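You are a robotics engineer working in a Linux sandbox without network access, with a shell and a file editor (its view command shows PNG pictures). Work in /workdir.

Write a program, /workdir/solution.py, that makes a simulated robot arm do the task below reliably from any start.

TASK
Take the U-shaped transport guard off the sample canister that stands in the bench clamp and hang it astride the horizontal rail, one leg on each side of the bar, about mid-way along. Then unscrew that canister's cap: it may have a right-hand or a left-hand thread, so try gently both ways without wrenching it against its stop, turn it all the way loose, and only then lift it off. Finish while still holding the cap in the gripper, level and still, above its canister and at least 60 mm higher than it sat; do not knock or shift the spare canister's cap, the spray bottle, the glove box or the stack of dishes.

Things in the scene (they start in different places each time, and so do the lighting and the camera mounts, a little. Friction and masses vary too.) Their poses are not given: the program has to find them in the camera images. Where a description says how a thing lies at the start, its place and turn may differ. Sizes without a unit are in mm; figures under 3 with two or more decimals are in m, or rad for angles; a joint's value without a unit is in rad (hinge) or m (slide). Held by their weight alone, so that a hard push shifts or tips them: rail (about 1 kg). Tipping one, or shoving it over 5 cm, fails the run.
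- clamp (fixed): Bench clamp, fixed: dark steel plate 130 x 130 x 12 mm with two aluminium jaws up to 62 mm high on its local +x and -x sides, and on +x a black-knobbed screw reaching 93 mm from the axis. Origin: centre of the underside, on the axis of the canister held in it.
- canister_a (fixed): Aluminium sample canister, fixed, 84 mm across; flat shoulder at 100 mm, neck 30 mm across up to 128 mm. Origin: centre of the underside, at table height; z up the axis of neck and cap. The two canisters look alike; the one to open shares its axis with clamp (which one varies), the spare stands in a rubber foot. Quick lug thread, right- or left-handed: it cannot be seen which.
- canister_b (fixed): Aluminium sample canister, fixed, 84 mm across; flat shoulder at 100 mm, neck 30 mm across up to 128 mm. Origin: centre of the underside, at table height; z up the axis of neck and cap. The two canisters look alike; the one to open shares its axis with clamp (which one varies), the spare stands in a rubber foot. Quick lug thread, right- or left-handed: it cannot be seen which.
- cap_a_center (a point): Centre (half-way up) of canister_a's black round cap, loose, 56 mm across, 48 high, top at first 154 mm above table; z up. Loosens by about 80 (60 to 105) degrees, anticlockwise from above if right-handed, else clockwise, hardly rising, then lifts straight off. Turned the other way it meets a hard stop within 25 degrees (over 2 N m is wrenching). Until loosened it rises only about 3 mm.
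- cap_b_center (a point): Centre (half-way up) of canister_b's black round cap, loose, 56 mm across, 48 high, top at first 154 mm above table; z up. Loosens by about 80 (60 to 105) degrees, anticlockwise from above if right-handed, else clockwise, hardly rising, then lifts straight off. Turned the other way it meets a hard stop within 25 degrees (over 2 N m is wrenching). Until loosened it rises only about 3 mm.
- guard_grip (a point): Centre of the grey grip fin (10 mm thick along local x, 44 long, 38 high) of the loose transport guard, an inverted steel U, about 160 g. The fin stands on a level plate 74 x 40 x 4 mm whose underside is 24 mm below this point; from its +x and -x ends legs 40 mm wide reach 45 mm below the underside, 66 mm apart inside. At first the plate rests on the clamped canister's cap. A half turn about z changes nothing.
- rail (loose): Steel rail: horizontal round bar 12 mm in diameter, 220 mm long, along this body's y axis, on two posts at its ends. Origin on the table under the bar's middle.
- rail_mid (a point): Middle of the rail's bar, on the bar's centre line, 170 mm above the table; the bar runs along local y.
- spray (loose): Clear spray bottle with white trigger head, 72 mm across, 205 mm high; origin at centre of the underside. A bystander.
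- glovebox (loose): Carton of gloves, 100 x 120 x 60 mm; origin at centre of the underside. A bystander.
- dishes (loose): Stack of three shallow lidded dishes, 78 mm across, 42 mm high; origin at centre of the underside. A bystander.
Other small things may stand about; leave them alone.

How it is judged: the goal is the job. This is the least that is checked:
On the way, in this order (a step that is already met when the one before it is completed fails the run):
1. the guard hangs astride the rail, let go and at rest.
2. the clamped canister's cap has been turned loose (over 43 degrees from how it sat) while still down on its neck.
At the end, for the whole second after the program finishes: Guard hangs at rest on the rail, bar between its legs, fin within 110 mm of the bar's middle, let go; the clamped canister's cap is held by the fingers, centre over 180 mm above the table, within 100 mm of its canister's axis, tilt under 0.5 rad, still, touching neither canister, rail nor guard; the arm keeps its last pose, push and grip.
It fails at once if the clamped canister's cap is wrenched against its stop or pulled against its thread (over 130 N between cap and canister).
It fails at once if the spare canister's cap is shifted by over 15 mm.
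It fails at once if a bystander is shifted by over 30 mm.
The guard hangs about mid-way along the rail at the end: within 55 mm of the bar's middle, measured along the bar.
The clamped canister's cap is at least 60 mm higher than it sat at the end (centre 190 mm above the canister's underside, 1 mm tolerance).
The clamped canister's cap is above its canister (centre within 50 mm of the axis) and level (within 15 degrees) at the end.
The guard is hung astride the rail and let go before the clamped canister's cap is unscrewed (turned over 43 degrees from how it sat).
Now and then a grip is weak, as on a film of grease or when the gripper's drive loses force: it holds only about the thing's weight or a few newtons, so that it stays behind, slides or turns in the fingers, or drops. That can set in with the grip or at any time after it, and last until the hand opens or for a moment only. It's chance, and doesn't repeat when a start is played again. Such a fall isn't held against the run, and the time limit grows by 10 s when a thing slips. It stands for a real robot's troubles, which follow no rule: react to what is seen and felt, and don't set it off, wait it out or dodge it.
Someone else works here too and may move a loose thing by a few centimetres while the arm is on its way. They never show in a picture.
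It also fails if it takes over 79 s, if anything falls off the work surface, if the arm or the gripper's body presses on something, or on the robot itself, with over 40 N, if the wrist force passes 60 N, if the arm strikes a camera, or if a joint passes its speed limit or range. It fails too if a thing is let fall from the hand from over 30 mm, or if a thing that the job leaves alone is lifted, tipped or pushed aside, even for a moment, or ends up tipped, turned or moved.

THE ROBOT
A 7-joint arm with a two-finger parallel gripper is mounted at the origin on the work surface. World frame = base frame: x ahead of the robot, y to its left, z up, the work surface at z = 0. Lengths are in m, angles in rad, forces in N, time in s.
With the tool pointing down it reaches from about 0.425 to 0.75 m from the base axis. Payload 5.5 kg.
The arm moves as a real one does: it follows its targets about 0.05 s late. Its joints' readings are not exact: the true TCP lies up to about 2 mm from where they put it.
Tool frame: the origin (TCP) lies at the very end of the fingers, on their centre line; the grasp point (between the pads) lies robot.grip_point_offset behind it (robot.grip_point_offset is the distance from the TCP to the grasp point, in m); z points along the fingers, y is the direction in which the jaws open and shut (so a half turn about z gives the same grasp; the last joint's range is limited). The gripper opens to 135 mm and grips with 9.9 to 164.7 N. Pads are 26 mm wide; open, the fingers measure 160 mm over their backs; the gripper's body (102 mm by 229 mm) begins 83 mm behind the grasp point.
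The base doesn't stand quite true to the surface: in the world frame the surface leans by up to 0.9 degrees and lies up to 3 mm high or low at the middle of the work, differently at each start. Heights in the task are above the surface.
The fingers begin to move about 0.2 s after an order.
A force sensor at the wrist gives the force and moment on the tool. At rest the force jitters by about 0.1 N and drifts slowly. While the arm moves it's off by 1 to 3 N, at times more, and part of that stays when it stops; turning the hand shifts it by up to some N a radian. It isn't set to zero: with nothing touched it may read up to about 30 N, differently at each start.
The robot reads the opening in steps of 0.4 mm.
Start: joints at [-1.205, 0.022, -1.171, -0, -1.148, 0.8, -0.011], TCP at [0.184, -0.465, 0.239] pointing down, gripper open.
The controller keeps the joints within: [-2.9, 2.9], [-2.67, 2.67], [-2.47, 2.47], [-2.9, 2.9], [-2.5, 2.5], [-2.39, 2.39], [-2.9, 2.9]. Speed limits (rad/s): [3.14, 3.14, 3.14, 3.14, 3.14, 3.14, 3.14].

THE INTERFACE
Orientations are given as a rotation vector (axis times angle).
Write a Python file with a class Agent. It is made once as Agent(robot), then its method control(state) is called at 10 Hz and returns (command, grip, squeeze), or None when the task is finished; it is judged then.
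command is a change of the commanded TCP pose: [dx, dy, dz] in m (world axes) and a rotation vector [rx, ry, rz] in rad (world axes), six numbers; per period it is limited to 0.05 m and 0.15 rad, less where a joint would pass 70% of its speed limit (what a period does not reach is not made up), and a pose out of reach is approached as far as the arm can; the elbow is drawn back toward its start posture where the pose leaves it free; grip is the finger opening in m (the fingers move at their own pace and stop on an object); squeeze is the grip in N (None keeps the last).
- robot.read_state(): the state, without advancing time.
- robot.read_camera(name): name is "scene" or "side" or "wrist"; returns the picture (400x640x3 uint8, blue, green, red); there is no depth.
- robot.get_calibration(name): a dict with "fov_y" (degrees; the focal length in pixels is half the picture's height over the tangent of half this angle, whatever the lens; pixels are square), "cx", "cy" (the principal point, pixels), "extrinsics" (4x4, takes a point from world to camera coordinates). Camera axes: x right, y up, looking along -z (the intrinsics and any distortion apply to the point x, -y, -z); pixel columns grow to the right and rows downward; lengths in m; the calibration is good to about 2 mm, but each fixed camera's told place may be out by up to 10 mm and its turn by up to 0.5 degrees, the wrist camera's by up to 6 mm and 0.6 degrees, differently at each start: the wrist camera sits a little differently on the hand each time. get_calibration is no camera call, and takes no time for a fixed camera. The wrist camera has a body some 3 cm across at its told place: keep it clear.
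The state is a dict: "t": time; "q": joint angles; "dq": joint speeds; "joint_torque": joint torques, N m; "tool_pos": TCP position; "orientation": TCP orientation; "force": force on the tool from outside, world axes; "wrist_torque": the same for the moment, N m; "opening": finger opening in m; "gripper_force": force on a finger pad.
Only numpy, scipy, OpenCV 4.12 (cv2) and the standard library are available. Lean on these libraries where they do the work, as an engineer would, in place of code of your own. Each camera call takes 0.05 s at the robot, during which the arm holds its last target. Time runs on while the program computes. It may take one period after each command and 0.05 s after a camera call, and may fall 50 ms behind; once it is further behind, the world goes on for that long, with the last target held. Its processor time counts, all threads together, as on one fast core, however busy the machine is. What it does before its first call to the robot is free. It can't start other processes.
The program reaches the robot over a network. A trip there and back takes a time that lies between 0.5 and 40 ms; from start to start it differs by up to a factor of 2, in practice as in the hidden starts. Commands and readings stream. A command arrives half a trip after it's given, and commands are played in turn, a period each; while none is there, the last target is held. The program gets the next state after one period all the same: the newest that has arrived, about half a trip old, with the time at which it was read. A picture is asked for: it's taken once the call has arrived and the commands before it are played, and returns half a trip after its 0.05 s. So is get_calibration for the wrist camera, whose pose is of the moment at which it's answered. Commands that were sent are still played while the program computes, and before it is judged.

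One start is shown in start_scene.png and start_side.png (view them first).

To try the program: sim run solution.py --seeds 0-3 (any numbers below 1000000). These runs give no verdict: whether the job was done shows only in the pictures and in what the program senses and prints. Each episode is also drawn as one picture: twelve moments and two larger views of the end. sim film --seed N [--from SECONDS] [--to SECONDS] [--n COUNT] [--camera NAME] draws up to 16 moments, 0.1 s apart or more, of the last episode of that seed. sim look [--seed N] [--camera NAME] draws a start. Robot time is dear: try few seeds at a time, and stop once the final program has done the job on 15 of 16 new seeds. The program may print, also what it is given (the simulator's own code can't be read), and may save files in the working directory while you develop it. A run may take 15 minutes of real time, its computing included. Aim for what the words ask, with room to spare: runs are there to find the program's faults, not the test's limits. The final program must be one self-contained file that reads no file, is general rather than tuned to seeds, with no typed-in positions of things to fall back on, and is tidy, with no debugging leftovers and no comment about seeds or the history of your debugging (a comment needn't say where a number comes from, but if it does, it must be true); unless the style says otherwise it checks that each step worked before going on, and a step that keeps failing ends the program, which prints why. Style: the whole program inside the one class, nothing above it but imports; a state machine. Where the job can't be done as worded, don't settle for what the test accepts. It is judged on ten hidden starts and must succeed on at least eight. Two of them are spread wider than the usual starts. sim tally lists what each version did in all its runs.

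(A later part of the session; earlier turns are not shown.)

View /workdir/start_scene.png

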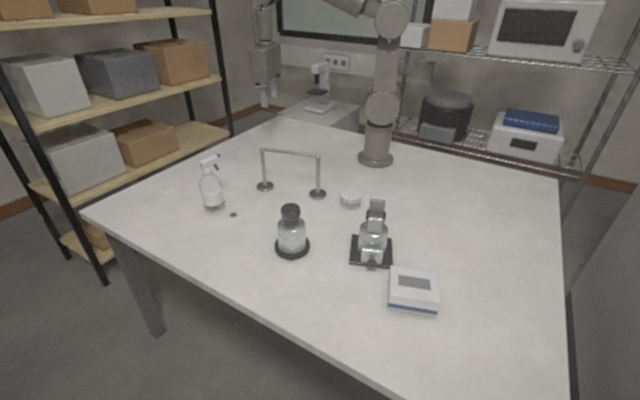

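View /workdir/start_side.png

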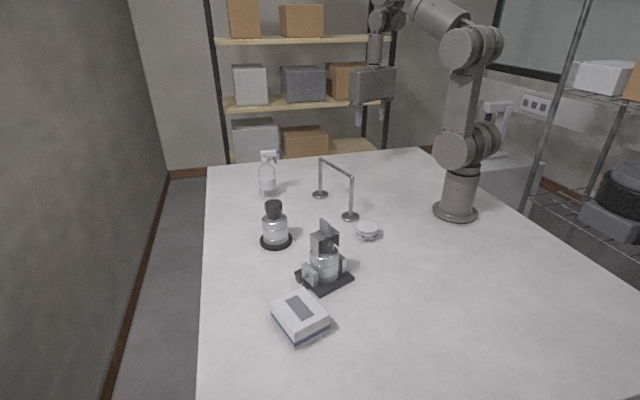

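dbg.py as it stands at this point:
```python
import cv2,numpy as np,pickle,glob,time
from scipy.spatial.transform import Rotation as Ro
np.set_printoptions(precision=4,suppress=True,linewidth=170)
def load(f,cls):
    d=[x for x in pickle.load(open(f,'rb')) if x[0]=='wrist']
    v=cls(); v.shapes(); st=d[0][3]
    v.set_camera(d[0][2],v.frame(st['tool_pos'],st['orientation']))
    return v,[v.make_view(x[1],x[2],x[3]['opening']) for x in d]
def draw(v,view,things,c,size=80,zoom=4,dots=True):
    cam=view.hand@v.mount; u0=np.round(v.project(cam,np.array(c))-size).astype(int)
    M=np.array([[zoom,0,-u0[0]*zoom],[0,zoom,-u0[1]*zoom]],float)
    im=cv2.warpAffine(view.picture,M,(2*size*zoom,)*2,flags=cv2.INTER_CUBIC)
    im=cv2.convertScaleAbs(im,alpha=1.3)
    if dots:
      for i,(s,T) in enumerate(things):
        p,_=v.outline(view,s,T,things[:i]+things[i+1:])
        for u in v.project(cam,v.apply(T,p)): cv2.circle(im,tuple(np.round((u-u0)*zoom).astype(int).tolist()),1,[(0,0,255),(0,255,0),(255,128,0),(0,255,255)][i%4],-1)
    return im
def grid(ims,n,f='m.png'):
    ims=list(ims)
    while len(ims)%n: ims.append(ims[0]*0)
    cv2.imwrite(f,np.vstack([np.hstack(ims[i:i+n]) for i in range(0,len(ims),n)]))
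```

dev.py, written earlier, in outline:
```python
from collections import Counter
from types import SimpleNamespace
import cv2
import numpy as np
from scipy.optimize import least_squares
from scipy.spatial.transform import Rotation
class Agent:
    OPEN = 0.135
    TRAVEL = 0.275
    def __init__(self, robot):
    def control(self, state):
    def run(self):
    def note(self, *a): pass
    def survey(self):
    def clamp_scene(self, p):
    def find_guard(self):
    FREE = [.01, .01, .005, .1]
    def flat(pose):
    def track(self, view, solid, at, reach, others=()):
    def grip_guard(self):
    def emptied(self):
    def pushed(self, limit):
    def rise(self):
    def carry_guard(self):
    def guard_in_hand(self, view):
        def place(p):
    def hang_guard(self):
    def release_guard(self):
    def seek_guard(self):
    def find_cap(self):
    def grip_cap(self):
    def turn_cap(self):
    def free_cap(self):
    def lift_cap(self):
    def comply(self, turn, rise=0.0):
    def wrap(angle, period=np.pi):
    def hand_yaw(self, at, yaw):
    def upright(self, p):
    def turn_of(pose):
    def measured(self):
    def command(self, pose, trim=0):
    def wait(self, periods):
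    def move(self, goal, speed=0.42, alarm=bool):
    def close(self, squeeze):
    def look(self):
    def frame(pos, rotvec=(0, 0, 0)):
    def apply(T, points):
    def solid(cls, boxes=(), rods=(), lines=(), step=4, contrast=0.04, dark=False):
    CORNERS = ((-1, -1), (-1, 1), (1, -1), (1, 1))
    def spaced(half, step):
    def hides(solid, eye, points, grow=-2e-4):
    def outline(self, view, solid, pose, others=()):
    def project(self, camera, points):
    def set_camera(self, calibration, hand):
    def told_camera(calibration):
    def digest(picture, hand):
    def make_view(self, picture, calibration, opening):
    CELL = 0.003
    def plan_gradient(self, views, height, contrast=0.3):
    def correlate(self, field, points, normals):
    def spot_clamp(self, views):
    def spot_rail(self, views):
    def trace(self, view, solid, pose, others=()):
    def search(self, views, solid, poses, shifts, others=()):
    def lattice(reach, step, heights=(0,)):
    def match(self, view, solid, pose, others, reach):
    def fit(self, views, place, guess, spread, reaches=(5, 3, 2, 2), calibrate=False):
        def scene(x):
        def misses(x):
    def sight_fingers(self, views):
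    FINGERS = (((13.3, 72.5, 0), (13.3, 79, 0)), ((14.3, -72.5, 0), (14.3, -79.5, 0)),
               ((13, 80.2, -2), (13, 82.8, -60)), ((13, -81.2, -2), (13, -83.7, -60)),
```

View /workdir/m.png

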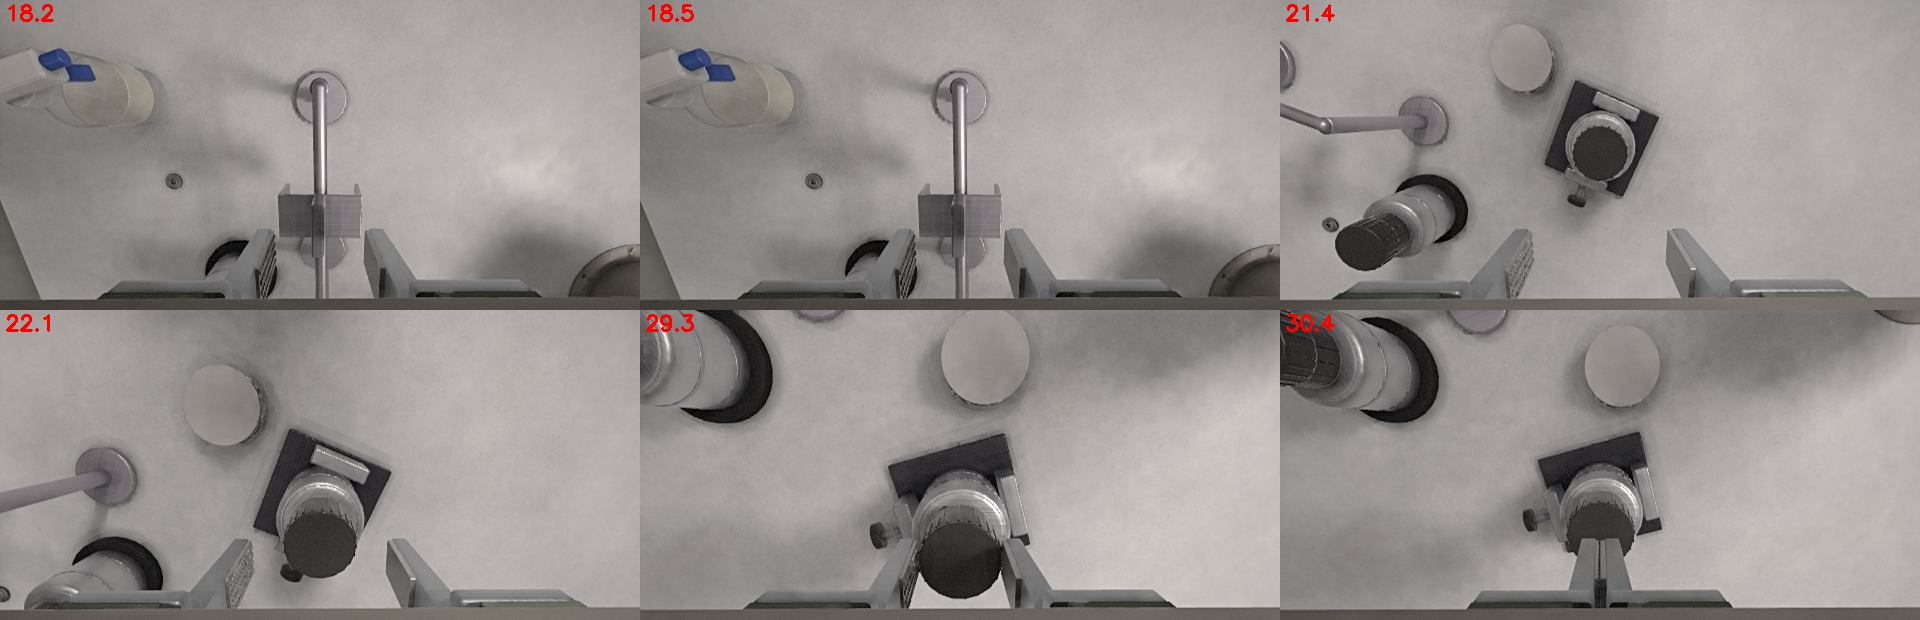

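```bash
cd /workdir; cat > t6.py <<'E'
from dbg import *; from dev import Agent
import sys
def ld(tag):
    d=pickle.load(open('data/r%s.pkl'%tag,'rb')); v=Agent(None); v.note=lambda *a:None
    st=d['log'][0][0]; v.state=st; v.set_camera(d['pics'][0][2],v.frame(st['tool_pos'],st['orientation']))
    vars(v).update(d['keep']); return v,d,[v.make_view(x[1],x[2],x[3]['opening']) for x in d['pics']]
if __name__=='__main__':
  o=[]
  for tag in '10778 03103 36785 92915 16583 39115 21798 02155'.split():
    v,d,V=ld(tag); g=v.guard_at
    print(tag,'joint',g[2],end=' ')
    for k in (3,4,5):
        p,q=v.fit([V[k]],lambda p:[(v.guard,v.upright(p))],g,[.01,.01,.01,.1],(3,2,2,2,2)); print(((p-g)*1e3).round(1)[:3],end=' ')
    t=[n[0] for n in d['notes'] if n[1][0]=='carry_guard'][0]
    z=[st['tool_pos'][2] for st,_,_ in d['log'] if st['gripper_force']>5][2]
    p,T=v.guard_in_hand(V[6]); print('inhand',(z-p[1]-g[2])*1e3,'tcp',(z-g[2])*1e3,p)
    print('   weak',[(round(st['t'],1),round(st['gripper_force'],1)) for st,_,gr in d['log'] if gr==0 and 0.5<st['gripper_force']<15][:5])
    o.append(draw(v,V[6],[(v.guard,T)],T[:3,3]-[0,0,.03],size=60,zoom=4))
    c=V[-1].hand[:3,3]+[0,0,.008]
    o.append(draw(v,V[-1],[(v.solid(rods=[((0,0,0),2,56,48)],step=2),v.frame(c))],c,size=60,zoom=4))
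  grid(o,4)
E
OMP_NUM_THREADS=1 python3 t6.py
```

View /workdir/m.png

```text
10778 joint 0.17853039021826242 [ 0.6 -0.7 -3.2] [-0.  -0.1 -0.7] [ 0.4 -1.  -1.7] 
Traceback (most recent call last):
  File "/workdir/t6.py", line 14, in <module>
    t=[n[0] for n in d['notes'] if n[1][0]=='carry_guard'][0]
                                   ^^^^^^^^^^^^^^^^^^^^^^
ValueError: The truth value of an array with more than one element is ambiguous. Use a.any() or a.all()
```

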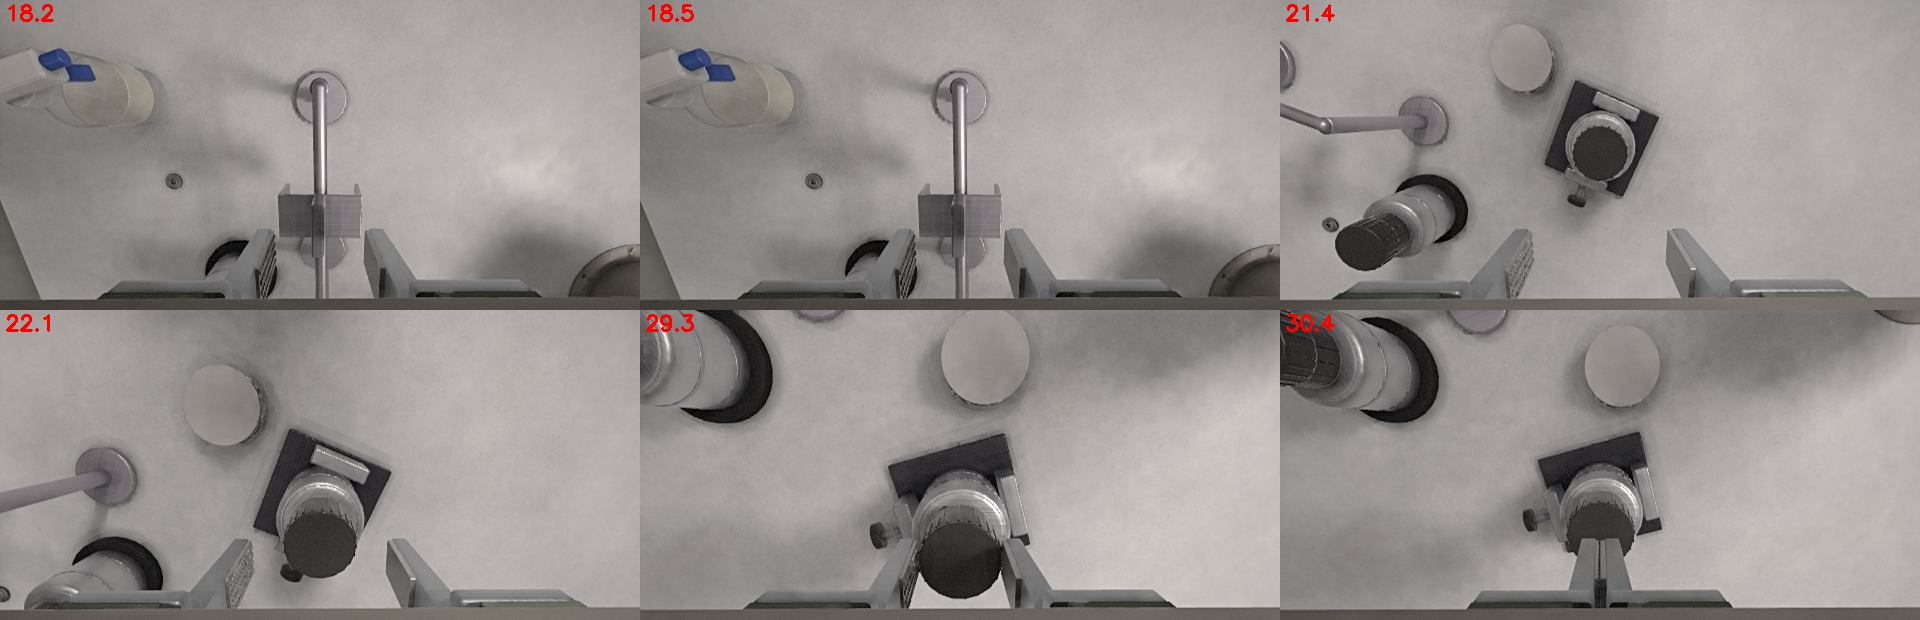

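```bash
cd /workdir; sed -i "/carry_guard/d" t6.py; OMP_NUM_THREADS=1 python3 t6.py
```

View /workdir/m.png

```text
10778 joint 0.17853039021826242 [ 0.6 -0.7 -3.2] [-0.  -0.1 -0.7] [ 0.4 -1.  -1.7] inhand -1.1040242999401373 tcp -13.496000449723322 [-0.0003 -0.0124 -0.0062]
   weak []
03103 joint 0.17735630047318793 [ 0.8  0.4 -1.9] [-0.  -0.1 -0.7] [-0.4  0.9 -1.3] inhand 4.7044058756642855 tcp -12.68673276431151 [ 0.0012 -0.0174 -0.0103]
   weak []
36785 joint 0.17279443820231113 [ 0.1 -0.1 -1.1] [ 0.1 -0.  -0.3] [-0.3 -0.1 -0.4] inhand 2.2151758565899513 tcp -12.120038894565727 [ 0.0006 -0.0143 -0.002 ]
   weak [(10.1, 1.3)]
92915 joint 0.17993018802329896 [-0.1 -0.  -0.2] [ 0.3 -0.2  0.2] [ 0.5  0.4 -0.1] inhand 0.23427260609293343 tcp -13.5812738597777 [ 0.0049 -0.0138 -0.2959]
   weak []
16583 joint 0.17321605394083572 [ 0.7 -0.1 -4.6] [ 0.8  0.  -3.4] [ 0.4 -0.2 -1.9] inhand -1.537744408897479 tcp -13.594224872937822 [-0.0006 -0.0121 -0.003 ]
   weak [(11.2, 1.5)]
39115 joint 0.17994048237515115 [ 1.1  0.2 -3.3] [ 0.   0.2 -0.8] [ 0.4  0.4 -0.7] inhand 0.9041758797638522 tcp -12.62250188836067 [ 0.0004 -0.0135 -0.0018]
   weak [(9.7, 0.9), (24.6, 3.5), (24.7, 3.4), (24.8, 3.4), (24.9, 3.4)]
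21798 joint 0.17573964504451872 [ 0.5 -0.1 -3.6] [-0.1 -0.2 -1.6] [-0.  -0.5 -1.5] inhand -3.728799225102497 tcp -12.699159844536956 [ 0.0002 -0.009  -0.0219]
   weak []
02155 joint 0.17639181880686905 [-0.3  0.2 -1.5] [ 0.1  0.4 -2.5] [ 0.1  1.  -2.4] inhand 2.835788242301934 tcp -11.659817919499883 [-0.0005 -0.0145  0.0013]
   weak [(9.9, 1.3)]
```

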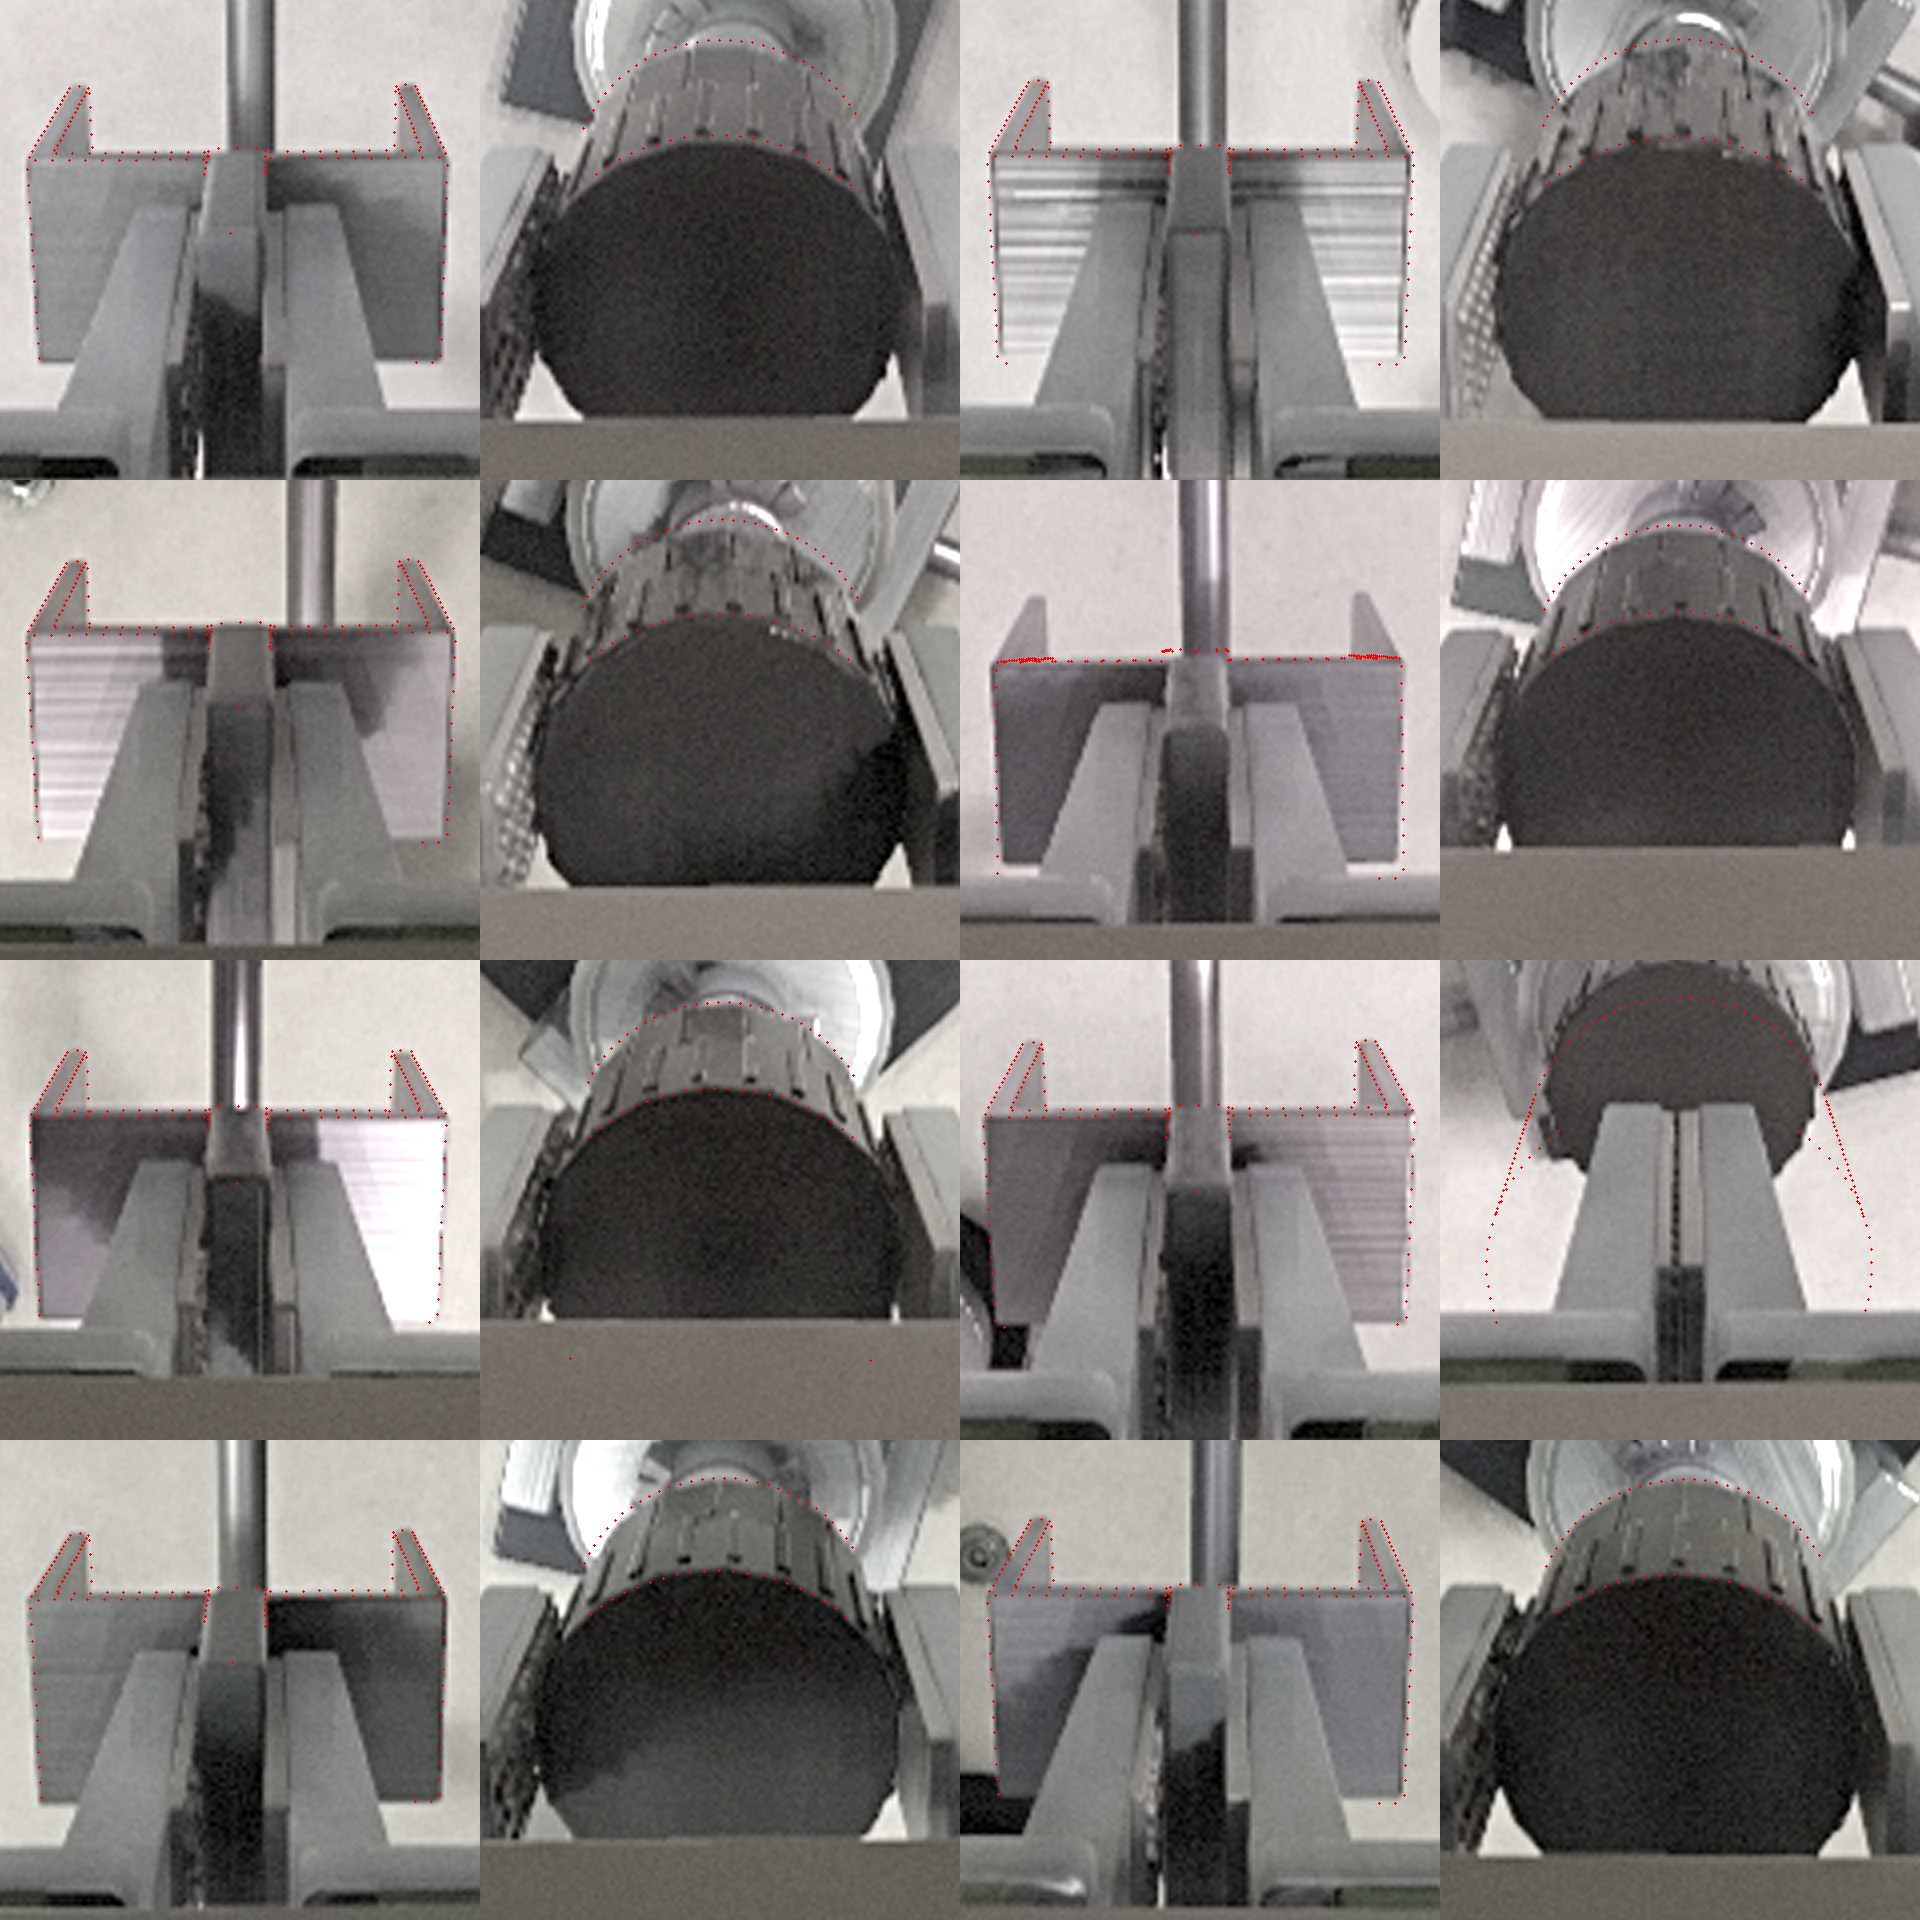

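```bash
cd /workdir; cat > drop.py <<'E'

class Agent(Agent):
    k=0; dropped=False
    def control(self,state):
        r=super().control(state)
        if r is not None and self.visits['carry_guard']==1 and not self.visits['seek_guard'] and not self.visits['hang_guard']:
            self.k+=1
            at=4+int(self.tag)%11
            if at<=self.k<at+2:
                print('DROP',state['t'],state['tool_pos']); return r[0],0.02,r[2]
        return r
E
cat dev.py drop.py > dev2.py; sim run dev2.py --seeds 9-16 | grep -E "^seed|peaks|DROP|tag|seek"
```

```text
seed 9: ran (19.19 s, 1.51 s of it while the program computed)
  peaks (forces smoothed over 0.04 s; joint_speed as a share of its limit): {'wrist_N': 6.47, 'joint_speed': 0.43}
    tag 39818
    DROP 13.5167 [ 0.5776 -0.0501  0.2696]
    DROP 13.6167 [ 0.5855 -0.0204  0.2688]
    14.1 seek_guard
seed 10: ran (17.17 s, 1.57 s of it while the program computed)
  peaks (forces smoothed over 0.04 s; joint_speed as a share of its limit): {'wrist_N': 5.63, 'joint_speed': 0.42}
    tag 26983
    DROP 11.375 [0.4998 0.2224 0.2745]
    DROP 11.475 [0.508  0.2092 0.274 ]
    12.0 seek_guard
seed 11: ran (17.42 s, 1.58 s of it while the program computed)
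  peaks (forces smoothed over 0.04 s; joint_speed as a share of its limit): {'wrist_N': 11.08, 'joint_speed': 0.42}
    tag 60549
    DROP 11.75 [0.4931 0.1115 0.2702]
    DROP 11.85 [0.496  0.0806 0.2692]
    12.3 seek_guard
seed 12: ran (20.02 s, 1.57 s of it while the program computed)
  peaks (forces smoothed over 0.04 s; joint_speed as a share of its limit): {'wrist_N': 5.93, 'joint_speed': 0.43}
    tag 34095
    DROP 13.65 [0.4819 0.001  0.2706]
    DROP 13.75 [0.4895 0.0287 0.2696]
    14.2 seek_guard
seed 13: ran (18.62 s, 1.46 s of it while the program computed)
  peaks (forces smoothed over 0.04 s; joint_speed as a share of its limit): {'wrist_N': 11.2, 'joint_speed': 0.43}
    tag 21411
    DROP 13.7583 [ 0.4789 -0.1595  0.273 ]
    DROP 13.8583 [ 0.4886 -0.1442  0.2725]
    14.4 seek_guard
seed 14: ran (17.56 s, 1.44 s of it while the program computed)
  peaks (forces smoothed over 0.04 s; joint_speed as a share of its limit): {'wrist_N': 6.65, 'joint_speed': 0.43}
    tag 50174
    DROP 12.5083 [ 0.5288 -0.2483  0.2732]
    DROP 12.6083 [ 0.5351 -0.2265  0.2727]
    13.1 seek_guard
seed 15: ran (17.98 s, 1.37 s of it while the program computed)
  peaks (forces smoothed over 0.04 s; joint_speed as a share of its limit): {'wrist_N': 13.26, 'joint_speed': 0.48}
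    tag 16348
    DROP 11.975 [0.4683 0.116  0.2724]
    DROP 12.075 [0.472  0.0889 0.2712]
    12.6 seek_guard
seed 16: ran (19.37 s, 1.46 s of it while the program computed)
  peaks (forces smoothed over 0.04 s; joint_speed as a share of its limit): {'wrist_N': 3.87, 'joint_speed': 0.43}; upsets: ['rail was moved 20 mm at 13.7 s']
    tag 45229
    DROP 13.5667 [0.5697 0.0576 0.2684]
    DROP 13.6667 [0.5676 0.0861 0.2676]
    14.2 seek_guard
seed 9 drawn, picture: /workdir/pics/film_32_9.png
seed 10 drawn, picture: /workdir/pics/film_32_10.png
seed 11 drawn, picture: /workdir/pics/film_32_11.png
seed 12 drawn, picture: /workdir/pics/film_32_12.png
seed 13 drawn, picture: /workdir/pics/film_32_13.png
seed 14 drawn, picture: /workdir/pics/film_32_14.png
seed 15 drawn, picture: /workdir/pics/film_32_15.png
seed 16 drawn, picture: /workdir/pics/film_32_16.png
```

```bash
cd /workdir; cat > t7.py <<'E'
from dbg import *
o=[]
for tag in '39818 26983 60549 34095 21411 50174 16348 45229'.split():
    d=pickle.load(open('data/r%s.pkl'%tag,'rb'))
    o+=[x[1][:295,100:580] for x in d['pics'][-2:]]
grid(o,4)
E
python3 t7.py
```

View /workdir/m.png

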